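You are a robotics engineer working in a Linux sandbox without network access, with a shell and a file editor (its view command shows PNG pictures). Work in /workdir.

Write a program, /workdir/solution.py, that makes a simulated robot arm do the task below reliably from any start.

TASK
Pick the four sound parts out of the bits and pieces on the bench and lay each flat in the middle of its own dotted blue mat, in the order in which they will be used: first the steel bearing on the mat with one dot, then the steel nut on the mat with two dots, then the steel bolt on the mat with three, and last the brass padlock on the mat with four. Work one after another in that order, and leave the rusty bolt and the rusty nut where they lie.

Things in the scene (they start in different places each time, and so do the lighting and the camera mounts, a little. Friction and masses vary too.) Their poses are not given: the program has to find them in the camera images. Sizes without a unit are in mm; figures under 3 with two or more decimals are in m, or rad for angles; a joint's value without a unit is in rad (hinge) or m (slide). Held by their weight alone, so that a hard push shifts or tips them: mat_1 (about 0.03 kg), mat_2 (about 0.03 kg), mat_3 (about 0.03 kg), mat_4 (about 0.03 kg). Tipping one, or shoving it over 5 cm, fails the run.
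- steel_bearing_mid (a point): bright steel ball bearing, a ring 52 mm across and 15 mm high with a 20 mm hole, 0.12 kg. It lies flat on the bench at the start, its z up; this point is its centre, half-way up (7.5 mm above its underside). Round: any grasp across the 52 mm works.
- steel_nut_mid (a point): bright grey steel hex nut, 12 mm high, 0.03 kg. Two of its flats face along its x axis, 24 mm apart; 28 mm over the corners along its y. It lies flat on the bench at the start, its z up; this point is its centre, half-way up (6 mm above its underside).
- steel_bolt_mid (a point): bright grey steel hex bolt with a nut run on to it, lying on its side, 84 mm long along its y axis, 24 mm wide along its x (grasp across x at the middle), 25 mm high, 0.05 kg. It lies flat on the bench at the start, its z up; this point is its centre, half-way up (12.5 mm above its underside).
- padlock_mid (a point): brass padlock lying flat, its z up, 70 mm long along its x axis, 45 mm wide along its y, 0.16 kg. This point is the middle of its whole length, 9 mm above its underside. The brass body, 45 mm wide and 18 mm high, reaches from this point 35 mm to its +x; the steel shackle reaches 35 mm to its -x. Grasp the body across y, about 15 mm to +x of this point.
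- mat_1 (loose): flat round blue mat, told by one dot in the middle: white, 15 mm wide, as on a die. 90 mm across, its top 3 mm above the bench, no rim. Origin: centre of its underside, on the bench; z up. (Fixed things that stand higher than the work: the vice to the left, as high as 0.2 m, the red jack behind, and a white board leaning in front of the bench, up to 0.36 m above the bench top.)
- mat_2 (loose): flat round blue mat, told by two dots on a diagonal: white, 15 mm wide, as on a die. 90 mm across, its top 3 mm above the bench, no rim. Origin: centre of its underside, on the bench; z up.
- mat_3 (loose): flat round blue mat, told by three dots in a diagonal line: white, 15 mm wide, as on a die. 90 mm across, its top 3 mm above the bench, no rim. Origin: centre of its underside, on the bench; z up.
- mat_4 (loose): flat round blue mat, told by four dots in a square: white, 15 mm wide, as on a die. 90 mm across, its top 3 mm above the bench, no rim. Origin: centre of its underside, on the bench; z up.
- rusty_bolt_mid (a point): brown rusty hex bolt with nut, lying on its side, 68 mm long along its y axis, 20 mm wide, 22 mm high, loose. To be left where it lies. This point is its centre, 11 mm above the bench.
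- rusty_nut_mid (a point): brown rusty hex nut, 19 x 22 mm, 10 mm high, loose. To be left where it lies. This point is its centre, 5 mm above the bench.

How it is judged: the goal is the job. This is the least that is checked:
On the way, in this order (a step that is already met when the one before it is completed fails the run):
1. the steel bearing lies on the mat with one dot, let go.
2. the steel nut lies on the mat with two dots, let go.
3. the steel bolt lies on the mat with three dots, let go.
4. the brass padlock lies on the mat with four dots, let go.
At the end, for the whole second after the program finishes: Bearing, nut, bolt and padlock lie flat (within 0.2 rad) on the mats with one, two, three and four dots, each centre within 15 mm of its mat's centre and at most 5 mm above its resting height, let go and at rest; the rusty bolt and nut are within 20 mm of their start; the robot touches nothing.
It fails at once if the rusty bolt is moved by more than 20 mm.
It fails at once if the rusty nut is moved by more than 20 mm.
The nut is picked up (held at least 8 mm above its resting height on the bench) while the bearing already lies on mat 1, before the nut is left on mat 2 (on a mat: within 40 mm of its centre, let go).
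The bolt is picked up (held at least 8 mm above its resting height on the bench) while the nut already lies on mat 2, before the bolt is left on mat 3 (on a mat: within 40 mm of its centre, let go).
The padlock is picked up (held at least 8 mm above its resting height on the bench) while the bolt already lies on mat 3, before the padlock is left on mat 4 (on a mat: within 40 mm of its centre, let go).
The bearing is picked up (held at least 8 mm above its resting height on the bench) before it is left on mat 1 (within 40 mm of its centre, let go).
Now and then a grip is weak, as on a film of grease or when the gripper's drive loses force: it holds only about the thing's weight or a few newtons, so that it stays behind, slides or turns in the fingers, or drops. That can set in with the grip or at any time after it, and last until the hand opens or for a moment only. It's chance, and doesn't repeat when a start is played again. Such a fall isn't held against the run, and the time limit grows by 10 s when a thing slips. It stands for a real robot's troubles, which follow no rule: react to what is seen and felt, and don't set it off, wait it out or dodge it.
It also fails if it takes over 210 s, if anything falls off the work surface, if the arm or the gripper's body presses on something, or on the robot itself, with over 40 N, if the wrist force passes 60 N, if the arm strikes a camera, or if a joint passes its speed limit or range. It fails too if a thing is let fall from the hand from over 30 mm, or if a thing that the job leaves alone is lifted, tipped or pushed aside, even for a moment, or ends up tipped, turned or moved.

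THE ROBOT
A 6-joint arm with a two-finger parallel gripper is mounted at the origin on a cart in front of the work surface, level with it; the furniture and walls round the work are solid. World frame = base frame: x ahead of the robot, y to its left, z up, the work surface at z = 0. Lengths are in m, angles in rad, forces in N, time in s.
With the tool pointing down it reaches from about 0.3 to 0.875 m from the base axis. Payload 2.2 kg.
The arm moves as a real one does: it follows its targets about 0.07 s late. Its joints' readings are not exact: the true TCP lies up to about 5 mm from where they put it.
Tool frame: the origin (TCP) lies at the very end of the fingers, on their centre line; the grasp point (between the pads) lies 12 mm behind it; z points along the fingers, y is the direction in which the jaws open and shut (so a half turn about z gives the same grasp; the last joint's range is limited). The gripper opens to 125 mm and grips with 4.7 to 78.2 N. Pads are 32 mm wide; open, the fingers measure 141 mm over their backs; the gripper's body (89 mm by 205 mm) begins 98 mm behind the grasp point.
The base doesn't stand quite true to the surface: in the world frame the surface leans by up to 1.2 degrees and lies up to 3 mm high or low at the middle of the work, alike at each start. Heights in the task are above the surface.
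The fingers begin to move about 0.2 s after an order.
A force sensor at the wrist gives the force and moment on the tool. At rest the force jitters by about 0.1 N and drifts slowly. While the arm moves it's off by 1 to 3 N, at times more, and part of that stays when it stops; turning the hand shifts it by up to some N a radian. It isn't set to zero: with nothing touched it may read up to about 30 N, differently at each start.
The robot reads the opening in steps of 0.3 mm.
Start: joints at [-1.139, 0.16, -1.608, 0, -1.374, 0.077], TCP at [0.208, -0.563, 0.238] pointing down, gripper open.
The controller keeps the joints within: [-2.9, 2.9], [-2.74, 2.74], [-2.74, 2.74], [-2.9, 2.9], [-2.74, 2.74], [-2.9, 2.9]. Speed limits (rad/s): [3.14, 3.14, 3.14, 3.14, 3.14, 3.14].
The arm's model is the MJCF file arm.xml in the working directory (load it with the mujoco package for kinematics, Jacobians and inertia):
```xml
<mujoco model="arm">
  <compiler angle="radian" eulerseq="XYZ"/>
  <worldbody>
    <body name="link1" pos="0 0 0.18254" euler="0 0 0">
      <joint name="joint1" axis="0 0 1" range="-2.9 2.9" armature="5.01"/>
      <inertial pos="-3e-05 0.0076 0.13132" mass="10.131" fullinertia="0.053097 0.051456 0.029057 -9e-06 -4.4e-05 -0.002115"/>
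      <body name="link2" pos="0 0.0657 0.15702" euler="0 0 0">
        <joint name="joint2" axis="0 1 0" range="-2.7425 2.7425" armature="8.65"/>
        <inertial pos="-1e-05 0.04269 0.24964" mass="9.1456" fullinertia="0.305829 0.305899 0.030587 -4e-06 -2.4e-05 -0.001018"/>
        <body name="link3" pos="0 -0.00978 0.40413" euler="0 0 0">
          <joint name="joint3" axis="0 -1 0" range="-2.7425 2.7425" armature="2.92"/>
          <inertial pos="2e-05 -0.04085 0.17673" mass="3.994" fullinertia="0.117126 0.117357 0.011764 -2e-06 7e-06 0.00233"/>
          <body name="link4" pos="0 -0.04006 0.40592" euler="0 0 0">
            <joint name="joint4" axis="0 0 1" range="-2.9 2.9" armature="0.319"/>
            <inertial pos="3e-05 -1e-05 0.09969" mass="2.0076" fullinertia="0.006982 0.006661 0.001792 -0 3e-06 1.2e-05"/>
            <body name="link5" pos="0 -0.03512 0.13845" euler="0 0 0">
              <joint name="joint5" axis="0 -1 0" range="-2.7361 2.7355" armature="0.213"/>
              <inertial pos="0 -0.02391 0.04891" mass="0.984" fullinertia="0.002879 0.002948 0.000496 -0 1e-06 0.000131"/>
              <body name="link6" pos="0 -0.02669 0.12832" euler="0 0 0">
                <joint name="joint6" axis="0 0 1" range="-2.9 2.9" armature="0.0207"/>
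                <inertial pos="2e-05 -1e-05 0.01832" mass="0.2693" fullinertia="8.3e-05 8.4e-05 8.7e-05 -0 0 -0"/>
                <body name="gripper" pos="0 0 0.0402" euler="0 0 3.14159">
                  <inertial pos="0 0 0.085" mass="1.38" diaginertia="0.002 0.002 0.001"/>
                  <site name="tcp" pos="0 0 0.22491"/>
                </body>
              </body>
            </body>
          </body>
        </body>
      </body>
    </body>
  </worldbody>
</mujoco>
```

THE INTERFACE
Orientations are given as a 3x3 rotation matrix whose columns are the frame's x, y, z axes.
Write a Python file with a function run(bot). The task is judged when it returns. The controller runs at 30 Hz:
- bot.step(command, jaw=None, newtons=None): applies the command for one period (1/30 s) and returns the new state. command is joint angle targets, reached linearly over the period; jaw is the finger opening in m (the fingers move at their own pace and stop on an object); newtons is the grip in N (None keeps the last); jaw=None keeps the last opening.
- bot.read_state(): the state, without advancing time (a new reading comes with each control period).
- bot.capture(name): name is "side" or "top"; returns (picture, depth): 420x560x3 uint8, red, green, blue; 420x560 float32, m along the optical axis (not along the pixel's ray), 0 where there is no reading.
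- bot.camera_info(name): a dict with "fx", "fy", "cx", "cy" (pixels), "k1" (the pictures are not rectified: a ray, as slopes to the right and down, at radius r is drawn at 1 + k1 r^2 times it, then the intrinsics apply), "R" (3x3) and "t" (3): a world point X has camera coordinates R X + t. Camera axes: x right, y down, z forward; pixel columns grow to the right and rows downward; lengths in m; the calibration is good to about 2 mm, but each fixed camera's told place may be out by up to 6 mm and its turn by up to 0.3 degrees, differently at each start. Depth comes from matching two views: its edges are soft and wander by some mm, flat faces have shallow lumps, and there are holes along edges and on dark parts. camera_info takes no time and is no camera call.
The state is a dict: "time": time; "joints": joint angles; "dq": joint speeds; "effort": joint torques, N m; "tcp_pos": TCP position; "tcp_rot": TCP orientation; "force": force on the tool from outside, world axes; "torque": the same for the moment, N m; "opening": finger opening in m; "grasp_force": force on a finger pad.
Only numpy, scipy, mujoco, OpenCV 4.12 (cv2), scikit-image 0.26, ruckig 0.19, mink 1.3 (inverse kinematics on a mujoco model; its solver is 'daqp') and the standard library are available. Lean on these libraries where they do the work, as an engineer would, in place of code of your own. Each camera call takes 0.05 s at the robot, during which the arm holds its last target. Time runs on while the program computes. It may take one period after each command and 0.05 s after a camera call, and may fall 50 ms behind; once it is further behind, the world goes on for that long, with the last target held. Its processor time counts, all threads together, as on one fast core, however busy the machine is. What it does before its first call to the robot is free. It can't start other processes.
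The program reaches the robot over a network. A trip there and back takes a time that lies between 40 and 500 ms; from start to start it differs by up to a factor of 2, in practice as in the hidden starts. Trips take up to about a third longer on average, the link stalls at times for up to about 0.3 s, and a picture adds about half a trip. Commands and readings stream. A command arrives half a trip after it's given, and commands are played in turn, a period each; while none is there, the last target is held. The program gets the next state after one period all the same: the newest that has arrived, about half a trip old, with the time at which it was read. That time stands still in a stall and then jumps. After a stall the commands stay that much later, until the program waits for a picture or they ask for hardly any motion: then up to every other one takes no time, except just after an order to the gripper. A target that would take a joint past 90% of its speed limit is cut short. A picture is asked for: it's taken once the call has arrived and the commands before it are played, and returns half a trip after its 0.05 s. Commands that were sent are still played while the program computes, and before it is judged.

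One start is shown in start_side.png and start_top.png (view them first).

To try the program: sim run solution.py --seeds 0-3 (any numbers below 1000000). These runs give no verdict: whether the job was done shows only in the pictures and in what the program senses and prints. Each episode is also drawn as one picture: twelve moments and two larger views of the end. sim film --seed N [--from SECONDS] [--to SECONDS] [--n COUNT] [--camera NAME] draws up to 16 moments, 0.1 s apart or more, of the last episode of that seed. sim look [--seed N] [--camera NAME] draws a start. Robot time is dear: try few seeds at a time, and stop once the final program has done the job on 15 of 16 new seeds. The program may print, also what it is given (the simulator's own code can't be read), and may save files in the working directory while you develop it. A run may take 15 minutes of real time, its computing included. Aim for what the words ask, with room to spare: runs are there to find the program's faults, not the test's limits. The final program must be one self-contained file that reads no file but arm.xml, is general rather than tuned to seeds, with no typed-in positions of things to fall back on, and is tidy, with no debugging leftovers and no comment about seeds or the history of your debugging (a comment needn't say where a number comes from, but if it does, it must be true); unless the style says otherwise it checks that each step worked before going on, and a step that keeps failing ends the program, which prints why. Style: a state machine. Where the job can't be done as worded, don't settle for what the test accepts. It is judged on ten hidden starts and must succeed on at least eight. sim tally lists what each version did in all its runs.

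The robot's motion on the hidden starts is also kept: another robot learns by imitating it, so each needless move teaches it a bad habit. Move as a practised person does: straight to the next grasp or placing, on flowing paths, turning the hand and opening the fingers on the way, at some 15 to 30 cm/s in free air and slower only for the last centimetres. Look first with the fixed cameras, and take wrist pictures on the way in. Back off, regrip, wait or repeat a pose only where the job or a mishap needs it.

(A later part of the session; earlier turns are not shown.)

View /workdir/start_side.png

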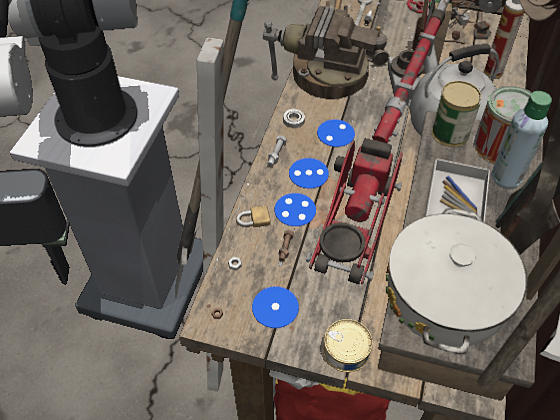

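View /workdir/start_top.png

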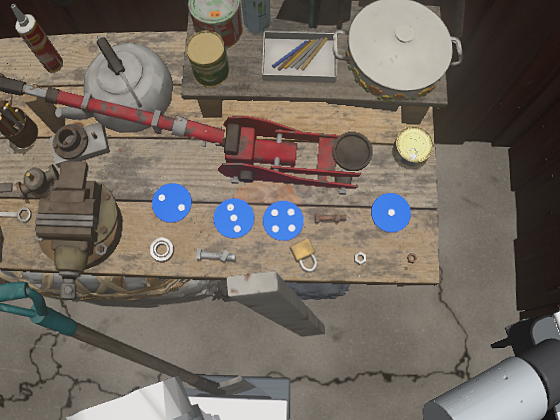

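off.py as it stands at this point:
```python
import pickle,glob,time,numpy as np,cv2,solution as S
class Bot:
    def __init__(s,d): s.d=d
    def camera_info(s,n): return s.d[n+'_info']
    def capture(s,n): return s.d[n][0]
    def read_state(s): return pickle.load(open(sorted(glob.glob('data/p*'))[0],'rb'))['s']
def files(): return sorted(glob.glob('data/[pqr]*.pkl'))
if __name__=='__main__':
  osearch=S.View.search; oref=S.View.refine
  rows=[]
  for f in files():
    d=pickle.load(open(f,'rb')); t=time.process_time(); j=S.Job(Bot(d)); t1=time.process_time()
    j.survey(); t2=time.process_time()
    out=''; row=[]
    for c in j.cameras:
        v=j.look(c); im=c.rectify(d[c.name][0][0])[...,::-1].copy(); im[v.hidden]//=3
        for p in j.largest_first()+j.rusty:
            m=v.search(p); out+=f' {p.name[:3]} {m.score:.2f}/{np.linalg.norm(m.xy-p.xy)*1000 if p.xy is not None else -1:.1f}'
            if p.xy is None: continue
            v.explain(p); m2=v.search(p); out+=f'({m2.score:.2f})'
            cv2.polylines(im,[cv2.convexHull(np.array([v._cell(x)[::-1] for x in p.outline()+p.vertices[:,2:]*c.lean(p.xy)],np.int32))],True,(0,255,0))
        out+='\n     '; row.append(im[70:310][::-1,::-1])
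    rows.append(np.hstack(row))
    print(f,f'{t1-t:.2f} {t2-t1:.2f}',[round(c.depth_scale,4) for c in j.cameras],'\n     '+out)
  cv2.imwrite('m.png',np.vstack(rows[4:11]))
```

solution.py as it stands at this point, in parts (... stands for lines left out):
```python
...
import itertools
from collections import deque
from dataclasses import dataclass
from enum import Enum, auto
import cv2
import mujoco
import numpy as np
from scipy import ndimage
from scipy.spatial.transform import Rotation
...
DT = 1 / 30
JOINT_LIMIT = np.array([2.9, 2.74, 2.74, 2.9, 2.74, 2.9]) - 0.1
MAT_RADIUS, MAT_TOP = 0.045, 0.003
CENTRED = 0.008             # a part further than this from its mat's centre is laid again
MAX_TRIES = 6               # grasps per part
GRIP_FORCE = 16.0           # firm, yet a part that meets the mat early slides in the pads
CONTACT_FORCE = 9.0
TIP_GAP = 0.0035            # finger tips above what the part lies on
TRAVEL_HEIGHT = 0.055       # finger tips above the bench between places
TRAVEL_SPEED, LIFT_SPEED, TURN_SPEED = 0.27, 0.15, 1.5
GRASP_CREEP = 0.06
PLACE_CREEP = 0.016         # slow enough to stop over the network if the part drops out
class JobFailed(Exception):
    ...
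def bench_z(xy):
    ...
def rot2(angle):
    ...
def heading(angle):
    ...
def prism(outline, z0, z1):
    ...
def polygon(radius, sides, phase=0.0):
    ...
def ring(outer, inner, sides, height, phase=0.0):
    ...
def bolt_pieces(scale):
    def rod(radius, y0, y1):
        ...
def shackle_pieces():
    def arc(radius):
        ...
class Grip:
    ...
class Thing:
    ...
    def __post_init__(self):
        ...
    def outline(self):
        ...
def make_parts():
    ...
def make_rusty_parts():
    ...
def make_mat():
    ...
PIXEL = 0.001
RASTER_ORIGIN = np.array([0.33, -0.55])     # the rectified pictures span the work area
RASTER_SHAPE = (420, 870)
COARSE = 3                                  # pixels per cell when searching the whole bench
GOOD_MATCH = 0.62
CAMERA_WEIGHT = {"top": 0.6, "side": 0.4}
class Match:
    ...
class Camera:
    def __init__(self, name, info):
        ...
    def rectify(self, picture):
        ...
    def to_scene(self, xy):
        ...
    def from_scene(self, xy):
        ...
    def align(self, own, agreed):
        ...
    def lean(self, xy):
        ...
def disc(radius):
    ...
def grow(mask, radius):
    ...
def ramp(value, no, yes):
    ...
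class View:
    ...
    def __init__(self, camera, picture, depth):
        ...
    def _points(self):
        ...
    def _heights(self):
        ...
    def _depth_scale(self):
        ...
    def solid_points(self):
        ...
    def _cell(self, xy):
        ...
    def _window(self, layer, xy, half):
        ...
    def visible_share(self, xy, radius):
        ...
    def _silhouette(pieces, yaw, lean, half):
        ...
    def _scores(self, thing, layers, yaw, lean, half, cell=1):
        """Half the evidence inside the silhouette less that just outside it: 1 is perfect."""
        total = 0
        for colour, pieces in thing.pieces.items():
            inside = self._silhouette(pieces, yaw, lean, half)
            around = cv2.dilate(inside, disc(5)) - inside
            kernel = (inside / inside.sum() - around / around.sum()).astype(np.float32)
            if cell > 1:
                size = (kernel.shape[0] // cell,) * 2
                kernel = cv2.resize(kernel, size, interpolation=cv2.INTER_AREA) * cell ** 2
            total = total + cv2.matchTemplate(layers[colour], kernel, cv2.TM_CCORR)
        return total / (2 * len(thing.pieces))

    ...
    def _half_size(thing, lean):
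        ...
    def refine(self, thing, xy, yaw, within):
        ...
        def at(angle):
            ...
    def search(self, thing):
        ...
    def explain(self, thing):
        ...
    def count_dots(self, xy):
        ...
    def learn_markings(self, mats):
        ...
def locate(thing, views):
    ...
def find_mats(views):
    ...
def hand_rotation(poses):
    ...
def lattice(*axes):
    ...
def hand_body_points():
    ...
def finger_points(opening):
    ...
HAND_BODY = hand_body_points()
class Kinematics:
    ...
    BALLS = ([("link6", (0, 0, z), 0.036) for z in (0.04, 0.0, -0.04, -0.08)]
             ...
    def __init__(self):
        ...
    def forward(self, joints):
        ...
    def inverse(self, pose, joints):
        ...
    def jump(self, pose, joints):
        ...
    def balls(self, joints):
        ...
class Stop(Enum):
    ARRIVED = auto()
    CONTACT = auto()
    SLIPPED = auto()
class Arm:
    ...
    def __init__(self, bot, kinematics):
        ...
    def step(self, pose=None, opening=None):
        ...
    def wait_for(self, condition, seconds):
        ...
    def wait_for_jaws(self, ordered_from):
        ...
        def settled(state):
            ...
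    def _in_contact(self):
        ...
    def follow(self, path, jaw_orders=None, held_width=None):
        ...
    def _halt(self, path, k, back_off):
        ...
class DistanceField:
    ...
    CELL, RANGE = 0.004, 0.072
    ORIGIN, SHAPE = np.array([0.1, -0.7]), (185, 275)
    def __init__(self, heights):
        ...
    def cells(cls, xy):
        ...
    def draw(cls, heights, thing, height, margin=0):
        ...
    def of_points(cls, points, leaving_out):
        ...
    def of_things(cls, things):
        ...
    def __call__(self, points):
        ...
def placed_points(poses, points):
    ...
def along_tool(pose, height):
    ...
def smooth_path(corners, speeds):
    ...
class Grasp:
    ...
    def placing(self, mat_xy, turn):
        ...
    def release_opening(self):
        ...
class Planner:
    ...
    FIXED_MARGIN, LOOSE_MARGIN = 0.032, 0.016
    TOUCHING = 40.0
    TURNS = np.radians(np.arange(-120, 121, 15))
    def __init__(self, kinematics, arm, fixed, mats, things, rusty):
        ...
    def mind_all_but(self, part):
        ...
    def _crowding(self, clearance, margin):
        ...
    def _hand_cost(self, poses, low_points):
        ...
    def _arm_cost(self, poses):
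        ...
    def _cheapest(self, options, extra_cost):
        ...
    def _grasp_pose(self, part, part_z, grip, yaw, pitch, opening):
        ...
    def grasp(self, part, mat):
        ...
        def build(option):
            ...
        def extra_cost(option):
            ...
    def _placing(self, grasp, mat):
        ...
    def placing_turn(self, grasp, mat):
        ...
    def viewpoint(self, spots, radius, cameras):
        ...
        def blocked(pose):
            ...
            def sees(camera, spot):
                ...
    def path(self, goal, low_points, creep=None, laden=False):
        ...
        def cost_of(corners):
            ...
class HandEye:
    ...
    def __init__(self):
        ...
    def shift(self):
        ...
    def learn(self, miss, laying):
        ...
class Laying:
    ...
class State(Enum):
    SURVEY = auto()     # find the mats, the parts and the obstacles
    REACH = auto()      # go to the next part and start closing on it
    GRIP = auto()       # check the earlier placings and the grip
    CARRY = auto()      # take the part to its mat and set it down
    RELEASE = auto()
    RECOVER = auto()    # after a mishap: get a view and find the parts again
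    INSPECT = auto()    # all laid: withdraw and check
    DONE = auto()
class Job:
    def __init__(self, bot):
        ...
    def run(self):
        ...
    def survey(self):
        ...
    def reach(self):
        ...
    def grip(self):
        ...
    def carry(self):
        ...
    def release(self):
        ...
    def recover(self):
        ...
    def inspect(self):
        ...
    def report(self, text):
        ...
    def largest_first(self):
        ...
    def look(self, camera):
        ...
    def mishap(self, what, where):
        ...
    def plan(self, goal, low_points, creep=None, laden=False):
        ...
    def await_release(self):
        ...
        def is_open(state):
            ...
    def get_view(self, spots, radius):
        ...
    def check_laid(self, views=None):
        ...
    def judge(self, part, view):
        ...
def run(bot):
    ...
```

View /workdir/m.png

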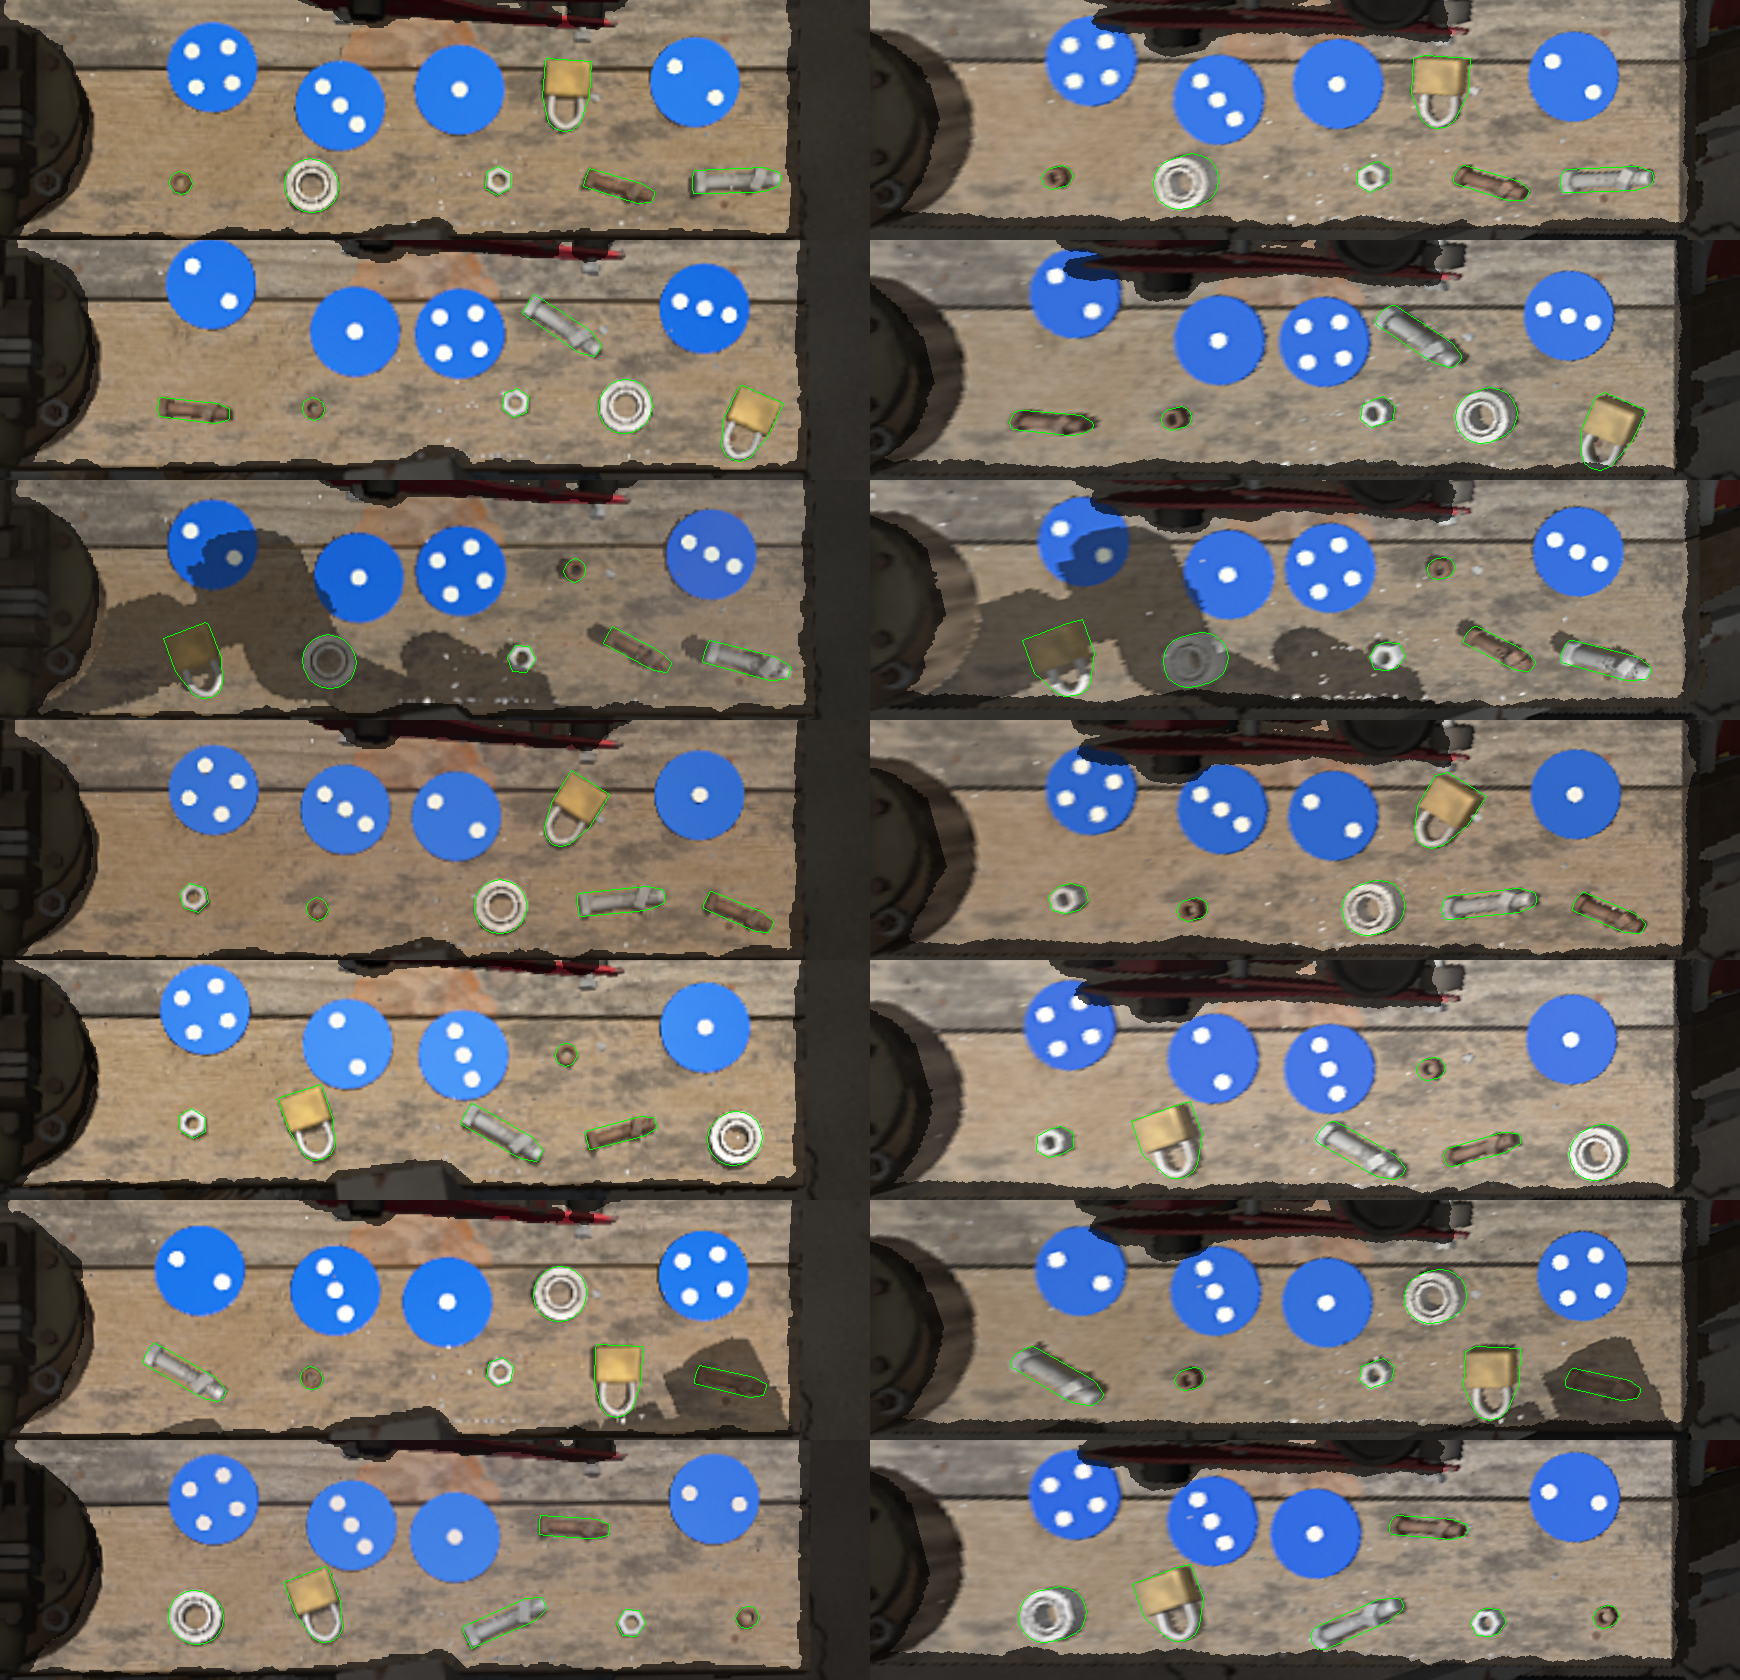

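```bash
cd /workdir; python - <<'E'
s=open('solution.py').read()
s=s.replace('''        total = 0
        for colour, pieces in thing.pieces.items():
            inside = self._silhouette(pieces, yaw, lean, half)
''','''        total, covered = 0, np.uint8(0)
        for colour, pieces in thing.pieces.items():
            inside = self._silhouette(pieces, yaw, lean, half) & ~covered
            covered = covered | inside
''')
open('solution.py','w').write(s)
E
OMP_NUM_THREADS=1 python off.py | grep -v data | cut -c1-70 | head -24
cat > prof.py <<'E'
from off import *
import cProfile,pstats
d=pickle.load(open(files()[2],'rb'))
cProfile.run('j=S.Job(Bot(d)); j.survey()','p.out'); pstats.Stats('p.out').sort_stats('cumtime').print_stats(28)
E
OMP_NUM_THREADS=1 python prof.py | cut -c1-140 | tail -32
cat > plan_t.py <<'E'
from off import *
import sys
rng=np.random.default_rng(int(sys.argv[1]))
slots=[(.46,.135),(.46,0),(.465,-.175),(.46,-.3),(.455,-.42),(.55,-.245)]
for f in files()[int(sys.argv[1])::4]:
    d=pickle.load(open(f,'rb')); j=S.Job(Bot(d)); j.survey(); P=j.planner
    for rep in range(4):
        for t,k in zip(P.things,rng.permutation(6)):
            t.xy=np.array(slots[k])+rng.uniform(-.012,.012,2); t.yaw=rng.choice([-.55,.55,rng.uniform(-.5,.5)])
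        j.mat_of=dict(zip(j.parts,rng.permutation(P.mats)))
        j.arm.pose=j.home
        for p in j.parts:
            t0=time.process_time(); P.mind_all_but(p); m=j.mat_of[p]; g=P.grasp(p,m)
            if g is None: print('NO GRASP',p.name,p.xy,p.yaw); continue
            def cl(path,op):
                path=path[::2]
                q=P.kinematics.jump(path[0],j.arm.joints); a=1; qs=[]
                for x in path:
                    q=P.kinematics.inverse(x,q); dd=P.fixed(P.kinematics.balls(q)); a=min(a,np.min(dd-P.kinematics.ball_radius,where=dd<.071,initial=.099)); qs.append(q)
                lp=S.placed_points(path,S.finger_points(op))
                return f'T{len(path)*2/30:.1f} body {P.fixed(S.placed_points(path,S.HAND_BODY)).min()*1e3:2.0f} fing {P.fixed(lp).min()*1e3:2.0f}/{P.loose(lp).min()*1e3:2.0f} arm {a*1e3:2.0f} w{abs(np.diff(qs,axis=0)).max()*15:.1f}'
            t1=time.process_time(); a=P.path(g.pose,S.finger_points(g.opening),(g.part_z+p.height+.004,.06)); t2=time.process_time()
            if a is None: print('NO PATH',p.name,p.xy,p.yaw); continue
            j.arm.pose=g.pose; turn=P.placing_turn(g,m); goal=g.placing(m.xy,turn)
            b=P.path(goal,S.finger_points(g.grip.widest),(goal[2]+.014,.016),True); t3=time.process_time()
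            print(f'{p.name:8s}{p.xy.round(2)} {np.degrees(p.yaw):4.0f} g{g.grip.cost} yaw {np.degrees(g.pose[3]):4.0f} pit {np.degrees(g.pose[4]):3.0f} op {g.opening-g.grip.widest:.3f} turn {np.degrees(turn):4.0f} | {cl(a,g.opening)} | {cl(b,g.grip.widest)} | cpu {t1-t0:.2f} {t2-t1:.2f} {t3-t2:.2f}')
            j.arm.pose=goal; p.xy=m.xy; p.yaw+=turn
E
for i in 0 1 2 3; do OMP_NUM_THREADS=1 python plan_t.py $i > pl$i.txt 2>&1 & done; wait; cat pl0.txt; grep -h -e NO -e Error pl?.txt
```

```text
      bol 0.87/0.9(0.33) pad 0.82/0.0(0.18) bea 0.83/0.7(0.17) nut 0.8
      bol 0.85/1.3(0.36) pad 0.58/1.4(0.23) bea 0.79/1.1(0.24) nut 0.8
     
      bol 0.87/0.3(0.29) pad 0.84/0.2(0.17) bea 0.83/0.5(0.18) nut 0.8
      bol 0.88/0.5(0.32) pad 0.69/0.3(0.22) bea 0.79/0.7(0.20) nut 0.7
     
      bol 0.86/0.6(0.27) pad 0.83/0.2(0.17) bea 0.81/0.6(0.32) nut 0.7
      bol 0.87/0.9(0.29) pad 0.67/1.1(0.19) bea 0.75/0.8(0.23) nut 0.7
     
      bol 0.87/0.3(0.27) pad 0.82/0.7(0.18) bea 0.80/0.5(0.31) nut 0.7
      bol 0.86/0.4(0.32) pad 0.63/1.1(0.21) bea 0.80/0.8(0.20) nut 0.7
     
      bol 0.87/0.3(0.29) pad 0.84/0.2(0.17) bea 0.83/0.5(0.18) nut 0.8
      bol 0.88/0.5(0.32) pad 0.69/0.3(0.22) bea 0.78/0.7(0.20) nut 0.7
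     
      bol 0.87/0.3(0.27) pad 0.82/0.0(0.18) bea 0.80/0.5(0.31) nut 0.7
      bol 0.86/0.4(0.32) pad 0.62/1.9(0.21) bea 0.80/0.8(0.21) nut 0.7
     
      bol 0.85/0.6(0.27) pad 0.79/0.0(0.17) bea 0.76/0.6(0.35) nut 0.8
      bol 0.85/1.0(0.33) pad 0.56/0.4(0.23) bea 0.70/0.5(0.21) nut 0.8
     
      bol 0.85/0.6(0.28) pad 0.82/0.4(0.26) bea 0.79/0.5(0.20) nut 0.7
      bol 0.88/0.9(0.35) pad 0.69/0.5(0.22) bea 0.80/0.7(0.24) nut 0.8
     

   ncalls  tottime  percall  cumtime  percall filename:lineno(function)
        1    0.005    0.005    1.717    1.717 /workdir/solution.py:907(survey)
      182    0.029    0.000    0.776    0.004 /workdir/solution.py:296(_scores)
        1    0.003    0.003    0.758    0.758 /workdir/solution.py:610(of_points)
        6    0.000    0.000    0.755    0.126 /workdir/solution.py:377(locate)
        1    0.535    0.535    0.745    0.745 /workdir/solution.py:585(__init__)
       22    0.001    0.000    0.686    0.031 /workdir/solution.py:315(refine)
      100    0.003    0.000    0.678    0.007 /workdir/solution.py:321(at)
      226    0.662    0.003    0.662    0.003 {matchTemplate}
       10    0.002    0.000    0.452    0.045 /workdir/solution.py:334(search)
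        2    0.074    0.037    0.187    0.094 /workdir/solution.py:162(__init__)
        5    0.145    0.029    0.145    0.029 {method 'copy' of 'numpy.ndarray' objects}
        1    0.000    0.000    0.073    0.073 /workdir/solution.py:395(find_mats)
        2    0.000    0.000    0.069    0.035 /workdir/solution.py:1035(look)
        2    0.015    0.007    0.069    0.035 /workdir/solution.py:220(__init__)
        2    0.051    0.025    0.051    0.025 {undistortPoints}
        2    0.011    0.005    0.044    0.022 /workdir/solution.py:264(solid_points)
      226    0.020    0.000    0.042    0.000 /workdir/solution.py:287(_silhouette)
       98    0.037    0.000    0.037    0.000 {distanceTransform}
        4    0.001    0.000    0.029    0.007 /workdir/solution.py:251(_heights)
      528    0.028    0.000    0.028    0.000 {method 'reduce' of 'numpy.ufunc' objects}
      232    0.028    0.000    0.028    0.000 {dilate}
        6    0.025    0.004    0.025    0.004 /workdir/solution.py:247(_points)
      476    0.001    0.000    0.020    0.000 {method 'sum' of 'numpy.ndarray' objects}
      156    0.002    0.000    0.019    0.000 /workdir/solution.py:274(_cell)
        6    0.016    0.003    0.016    0.003 {remap}


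bearing [ 0.47 -0.29]  -32 g0.0 yaw  -17 pit   0 op 0.034 turn    0 | T2.5 body 64 fing 72/20 arm 99 w0.5 | T2.9 body 34 fing 43/20 arm 99 w0.5 | cpu 0.09 0.02 0.02
nut     [ 0.47 -0.17]  -32 g0.0 yaw   -2 pit   0 op 0.034 turn  -15 | T1.9 body 29 fing 44/ 4 arm 99 w0.9 | T3.0 body 29 fing 61/35 arm 99 w0.7 | cpu 0.05 0.82 0.15
bolt    [ 0.54 -0.24]  -27 g1.0 yaw  -27 pit   0 op 0.034 turn   30 | T2.6 body 29 fing 29/35 arm 99 w0.5 | T2.4 body 30 fing 32/57 arm 99 w1.3 | cpu 0.07 0.12 0.03
padlock [ 0.46 -0.43]  -32 g0.0 yaw  -32 pit   0 op 0.034 turn   45 | T1.7 body 30 fing 48/ 0 arm 99 w1.0 | T3.1 body 24 fing 38/45 arm 99 w0.5 | cpu 0.08 0.28 0.47
bearing [ 0.46 -0.01]   13 g0.0 yaw   13 pit   0 op 0.034 turn  -30 | T3.5 body 37 fing 72/67 arm 99 w0.5 | T2.3 body 34 fing 42/72 arm 99 w1.3 | cpu 0.13 0.15 0.03
nut     [0.46 0.13]   -1 g0.0 yaw  -91 pit   0 op 0.034 turn   60 | T2.1 body 34 fing 43/ 5 arm 99 w1.9 | T2.6 body 30 fing 70/72 arm 99 w1.7 | cpu 0.08 1.03 0.07
bolt    [ 0.47 -0.42]    4 g0.0 yaw  -86 pit   0 op 0.034 turn   90 | T3.3 body 28 fing 23/16 arm 99 w0.5 | T3.1 body 38 fing 36/31 arm 99 w1.1 | cpu 0.08 0.10 0.51
padlock [ 0.55 -0.24]   -9 g0.0 yaw   -9 pit   0 op 0.034 turn   30 | T1.7 body 35 fing 33/26 arm 99 w0.4 | T2.4 body 35 fing 26/61 arm 99 w1.4 | cpu 0.05 0.02 0.03
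bearing [0.46 0.01]  -32 g0.0 yaw -122 pit   0 op 0.034 turn    0 | T3.7 body 32 fing 55/72 arm 99 w1.1 | T3.4 body 24 fing 23/31 arm 99 w0.5 | cpu 0.12 0.22 0.52
nut     [0.45 0.13]  -17 g0.0 yaw -107 pit   0 op 0.034 turn   75 | T3.2 body 33 fing 16/ 5 arm 99 w0.6 | T2.7 body 31 fing 72/72 arm 99 w1.7 | cpu 0.05 0.80 0.03
bolt    [ 0.46 -0.3 ]  -32 g0.0 yaw   58 pit   0 op 0.034 turn  -75 | T2.9 body 21 fing 29/16 arm 99 w1.5 | T3.1 body 31 fing 24/31 arm 99 w1.7 | cpu 0.07 0.42 0.13
padlock [ 0.54 -0.23]   32 g1.5 yaw  -58 pit   0 op 0.034 turn   60 | T2.1 body 19 fing 13/27 arm 99 w0.5 | T2.6 body 19 fing 27/48 arm 99 w1.3 | cpu 0.21 0.71 0.79
bearing [ 0.46 -0.17]   16 g0.0 yaw  -14 pit   0 op 0.034 turn   30 | T2.8 body 28 fing 72/44 arm 99 w0.5 | T2.7 body 28 fing 56/27 arm 99 w0.9 | cpu 0.08 0.19 0.07
nut     [ 0.45 -0.41]   12 g0.0 yaw  -18 pit   0 op 0.034 turn    0 | T1.7 body 47 fing 59/ 6 arm 99 w0.9 | T3.5 body 34 fing 22/27 arm 99 w0.5 | cpu 0.06 1.12 0.16
bolt    [ 0.54 -0.24]   24 g1.0 yaw   24 pit   0 op 0.034 turn  -15 | T2.1 body 29 fing 25/39 arm 99 w1.4 | T2.3 body 29 fing 25/48 arm 99 w1.1 | cpu 0.08 0.06 0.06
padlock [0.47 0.12]  -32 g1.5 yaw   58 pit   0 op 0.034 turn  -45 | T2.3 body 40 fing 46/ 8 arm 99 w0.5 | T2.7 body 25 fing 65/69 arm 99 w1.4 | cpu 0.12 0.71 0.49
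bearing [0.46 0.15]  -26 g0.0 yaw -101 pit   0 op 0.034 turn  -15 | T4.1 body 26 fing 25/70 arm 99 w0.8 | T3.9 body 32 fing 21/31 arm 99 w0.6 | cpu 0.05 0.16 0.48
nut     [ 0.46 -0.31]   13 g0.0 yaw  -77 pit   0 op 0.034 turn   30 | T1.7 body 39 fing 72/ 5 arm 99 w1.5 | T3.5 body 23 fing 25/46 arm 99 w0.5 | cpu 0.06 0.62 0.64
bolt    [ 0.45 -0.17]    1 g1.0 yaw    1 pit   8 op 0.034 turn   30 | T2.4 body 28 fing 58/39 arm 99 w1.3 | T2.3 body 18 fing 17/16 arm 99 w1.0 | cpu 0.09 0.04 0.54
padlock [ 0.44 -0.41]  -25 g0.0 yaw  -25 pit   0 op 0.034 turn    0 | T2.4 body 18 fing 19/ 0 arm 99 w0.5 | T3.4 body 29 fing 39/27 arm 99 w0.5 | cpu 0.03 0.16 0.23
bearing [0.46 0.01]   32 g0.0 yaw -118 pit   0 op 0.034 turn    0 | T3.7 body 28 fing 40/54 arm 99 w0.8 | T3.4 body 23 fing 24/31 arm 99 w0.5 | cpu 0.09 0.21 0.73
nut     [ 0.46 -0.17]  -32 g0.0 yaw   -2 pit   0 op 0.034 turn   15 | T2.6 body 28 fing 43/ 6 arm 99 w1.3 | T2.3 body 22 fing 42/51 arm 99 w0.6 | cpu 0.13 1.01 0.67
bolt    [0.47 0.13]  -32 g0.0 yaw   58 pit   0 op 0.034 turn  -90 | T2.4 body 22 fing 36/18 arm 99 w0.5 | T3.3 body 29 fing 67/72 arm 99 w1.5 | cpu 0.06 0.48 0.48
padlock [ 0.47 -0.31]   32 g0.0 yaw   32 pit   0 op 0.034 turn  -45 | T2.8 body 31 fing 47/26 arm 99 w1.2 | T2.9 body 26 fing 43/42 arm 99 w1.8 | cpu 0.07 0.03 0.26
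bearing [ 0.46 -0.43]   32 g0.0 yaw    2 pit   0 op 0.034 turn    0 | T2.2 body 72 fing 72/39 arm 99 w0.6 | T3.1 body 24 fing 29/31 arm 99 w0.4 | cpu 0.30 0.01 0.62
nut     [0.46 0.15]   32 g0.0 yaw   62 pit   0 op 0.034 turn    0 | T2.3 body 24 fing 43/ 4 arm 99 w0.6 | T3.9 body 30 fing 28/27 arm 99 w0.6 | cpu 0.06 0.83 0.07
bolt    [ 0.46 -0.01]   32 g1.0 yaw   32 pit   0 op 0.034 turn  -15 | T2.8 body 30 fing 20/46 arm 99 w1.0 | T2.5 body 26 fing 58/72 arm 99 w0.7 | cpu 0.07 0.34 0.27
padlock [ 0.55 -0.25]   28 g0.0 yaw   28 pit  -8 op 0.034 turn  -15 | T2.5 body 13 fing  0/ 0 arm 99 w0.8 | T2.7 body 13 fing  0/33 arm 99 w1.0 | cpu 0.22 0.31 0.31
bearing [ 0.47 -0.01]   -6 g0.0 yaw    9 pit   0 op 0.034 turn    0 | T3.5 body 43 fing 72/53 arm 99 w0.5 | T2.1 body 31 fing 47/72 arm 99 w0.6 | cpu 0.11 0.16 0.02
nut     [0.47 0.14]    4 g0.0 yaw   34 pit  -8 op 0.034 turn  -15 | T1.9 body 30 fing 46/ 4 arm 99 w0.5 | T2.9 body 29 fing 41/22 arm 99 w0.6 | cpu 0.08 0.87 0.07
bolt    [ 0.46 -0.42]  -32 g0.0 yaw   58 pit   0 op 0.034 turn  -90 | T2.4 body 29 fing 33/16 arm 99 w1.1 | T3.9 body 31 fing 44/31 arm 99 w1.3 | cpu 0.07 0.02 0.98
padlock [ 0.48 -0.17]   32 g0.0 yaw -148 pit   0 op 0.034 turn   15 | T2.7 body 30 fing 22/26 arm 99 w1.2 | T2.7 body 30 fing 42/35 arm 99 w0.7 | cpu 0.06 0.23 0.52
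bearing [ 0.56 -0.25]   -6 g0.0 yaw  -21 pit   0 op 0.034 turn    0 | T2.8 body 32 fing 24/53 arm 99 w0.5 | T2.7 body 32 fing 26/35 arm 99 w0.5 | cpu 0.05 0.02 0.02
nut     [ 0.46 -0.43]  -32 g0.0 yaw   -2 pit   0 op 0.034 turn    0 | T2.8 body 33 fing 38/ 5 arm 99 w0.7 | T3.1 body 37 fing 43/23 arm 99 w0.4 | cpu 0.03 0.52 0.07
bolt    [ 0.47 -0.18]  -32 g1.0 yaw  -32 pit   0 op 0.034 turn   45 | T1.7 body 33 fing 52/10 arm 99 w1.2 | T2.7 body 33 fing 39/10 arm 99 w1.3 | cpu 0.06 0.25 0.22
padlock [0.47 0.13]  -24 g1.5 yaw   66 pit   0 op 0.034 turn   90 | T3.2 body 28 fing 31/ 9 arm 99 w0.6 | T2.9 body 27 fing 68/72 arm 99 w1.6 | cpu 0.09 0.34 0.14
bearing [0.45 0.14]  -17 g0.0 yaw  -92 pit   0 op 0.034 turn   45 | T4.1 body 16 fing 34/49 arm 99 w0.7 | T2.4 body 24 fing 63/72 arm 99 w1.7 | cpu 0.12 0.35 0.30
nut     [ 0.46 -0.29]  -18 g0.0 yaw   12 pit   0 op 0.034 turn    0 | T2.8 body 22 fing 49/ 5 arm 99 w1.2 | T2.5 body 34 fing 72/36 arm 99 w0.8 | cpu 0.05 0.52 0.02
bolt    [ 0.47 -0.41]   -1 g1.0 yaw   -1 pit   0 op 0.034 turn    0 | T1.8 body 49 fing 51/48 arm 99 w0.5 | T3.4 body 30 fing 42/31 arm 99 w0.5 | cpu 0.06 0.02 0.05
padlock [ 0.55 -0.24]   24 g0.0 yaw   24 pit  -8 op 0.034 turn    0 | T2.0 body 17 fing  1/ 0 arm 99 w1.2 | T2.3 body 17 fing  4/33 arm 99 w0.5 | cpu 0.11 0.13 0.42
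bearing [ 0.47 -0.17]   32 g0.0 yaw  -28 pit   0 op 0.034 turn  -15 | T2.8 body 27 fing 67/66 arm 99 w0.5 | T3.0 body 26 fing 41/50 arm 99 w0.8 | cpu 0.07 0.07 0.31
nut     [ 0.45 -0.3 ]   -5 g0.0 yaw  -35 pit   0 op 0.034 turn   30 | T2.9 body 24 fing 38/ 5 arm 99 w0.6 | T2.6 body 32 fing 63/39 arm 99 w0.5 | cpu 0.05 0.44 0.05
bolt    [ 0.46 -0.01]  -32 g0.0 yaw   58 pit   0 op 0.034 turn  -60 | T2.1 body 32 fing 62/17 arm 99 w1.2 | T2.6 body 28 fing 36/72 arm 99 w1.4 | cpu 0.04 0.01 0.04
padlock [ 0.46 -0.41]  -32 g0.0 yaw  -32 pit   0 op 0.034 turn   45 | T2.8 body 29 fing 40/27 arm 99 w0.5 | T2.5 body 35 fing 55/72 arm 99 w1.2 | cpu 0.04 0.04 0.02
bearing [0.47 0.  ]  -32 g0.0 yaw -107 pit   0 op 0.034 turn    0 | T3.7 body 27 fing 38/72 arm 99 w0.9 | T3.4 body 18 fing 22/39 arm 99 w0.5 | cpu 0.05 0.17 0.59
nut     [ 0.55 -0.25]   -6 g0.0 yaw   24 pit   0 op 0.034 turn    0 | T2.8 body 25 fing 21/ 4 arm 99 w1.4 | T2.3 body 25 fing 22/60 arm 99 w0.4 | cpu 0.07 0.89 0.30
bolt    [ 0.45 -0.3 ]   32 g0.0 yaw  -58 pit   0 op 0.034 turn   30 | T2.3 body 30 fing 51/16 arm 99 w1.2 | T3.0 body 34 fing 37/39 arm 99 w0.5 | cpu 0.06 0.03 0.07
padlock [ 0.46 -0.43]   32 g0.0 yaw   32 pit   0 op 0.034 turn  -60 | T2.8 body 34 fing 36/25 arm 99 w1.2 | T3.9 body 24 fing 28/27 arm 99 w1.0 | cpu 0.07 0.03 0.57
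bearing [ 0.46 -0.31]   -6 g0.0 yaw  -36 pit   0 op 0.034 turn    0 | T2.4 body 72 fing 72/40 arm 99 w0.4 | T3.5 body 25 fing 44/39 arm 99 w0.5 | cpu 0.18 0.03 0.46
nut     [ 0.46 -0.17]  -21 g0.0 yaw    9 pit   8 op 0.034 turn    0 | T2.3 body 25 fing 64/ 4 arm 99 w1.2 | T2.1 body 30 fing 49/72 arm 99 w0.5 | cpu 0.07 0.82 0.02
bolt    [0.47 0.13]  -18 g0.0 yaw   72 pit   0 op 0.034 turn    0 | T2.4 body 30 fing 48/16 arm 99 w0.6 | T3.9 body 36 fing 23/33 arm 99 w0.5 | cpu 0.03 0.02 0.96
padlock [ 0.46 -0.42]   23 g0.0 yaw   23 pit   0 op 0.034 turn  -45 | T1.9 body 59 fing 50/26 arm 99 w1.3 | T3.4 body 25 fing 34/39 arm 99 w1.0 | cpu 0.07 0.02 0.60
bearing [ 0.46 -0.31]    3 g0.0 yaw  -42 pit   0 op 0.034 turn    0 | T2.4 body 71 fing 72/36 arm 99 w0.4 | T3.5 body 26 fing 40/31 arm 99 w0.5 | cpu 0.07 0.03 0.43
nut     [ 0.54 -0.24]   12 g0.0 yaw  -18 pit   0 op 0.034 turn   15 | T2.5 body 30 fing 34/ 6 arm 99 w0.8 | T2.3 body 36 fing 43/55 arm 99 w0.4 | cpu 0.06 0.71 0.02
bolt    [ 0.46 -0.01]   32 g1.0 yaw   32 pit   0 op 0.034 turn    0 | T1.9 body 36 fing 48/39 arm 99 w0.6 | T3.4 body 41 fing 24/39 arm 99 w0.5 | cpu 0.04 0.01 0.03
padlock [ 0.46 -0.42]   28 g0.0 yaw   28 pit   0 op 0.034 turn  -45 | T1.7 body 65 fing 57/ 0 arm 99 w0.5 | T3.4 body 24 fing 34/37 arm 99 w1.0 | cpu 0.03 0.08 0.23
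bearing [ 0.46 -0.01]   32 g0.0 yaw   17 pit   0 op 0.034 turn    0 | T3.5 body 46 fing 72/56 arm 99 w0.5 | T2.5 body 27 fing 72/38 arm 99 w0.6 | cpu 0.10 0.07 0.10
nut     [ 0.47 -0.18]  -32 g0.0 yaw   -2 pit   0 op 0.034 turn    0 | T2.3 body 27 fing 50/ 3 arm 99 w0.5 | T2.5 body 32 fing 45/48 arm 99 w0.5 | cpu 0.04 0.48 0.02
bolt    [ 0.45 -0.42]   -6 g0.0 yaw   84 pit   0 op 0.034 turn  -30 | T2.9 body 32 fing 42/17 arm 99 w1.5 | T3.0 body 25 fing 51/32 arm 99 w1.0 | cpu 0.04 0.04 0.81
padlock [0.47 0.14]  -32 g1.5 yaw   58 pit   0 op 0.034 turn    0 | T2.3 body 25 fing 15/27 arm 99 w0.6 | T3.9 body 22 fing 21/27 arm 99 w0.6 | cpu 0.04 0.26 0.39
bearing [0.47 0.14]   32 g0.0 yaw  -88 pit   0 op 0.034 turn   60 | T4.1 body 26 fing 21/52 arm 99 w0.6 | T2.6 body 29 fing 47/31 arm 99 w2.0 | cpu 0.05 0.15 0.02
nut     [ 0.47 -0.17]   32 g0.0 yaw    2 pit   0 op 0.034 turn    0 | T1.8 body 32 fing 48/ 5 arm 99 w1.4 | T2.1 body 32 fing 59/68 arm 99 w0.5 | cpu 0.08 0.68 0.02
bolt    [ 0.45 -0.41]  -24 g0.0 yaw   66 pit   0 op 0.034 turn    0 | T2.4 body 39 fing 57/17 arm 99 w1.6 | T2.4 body 64 fing 72/42 arm 99 w0.5 | cpu 0.05 0.02 0.03
padlock [ 0.46 -0.  ]   32 g0.0 yaw   32 pit   0 op 0.034 turn  -45 | T2.8 body 32 fing 26/ 9 arm 99 w1.1 | T2.5 body 28 fing 70/19 arm 99 w1.6 | cpu 0.09 0.55 0.20
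```

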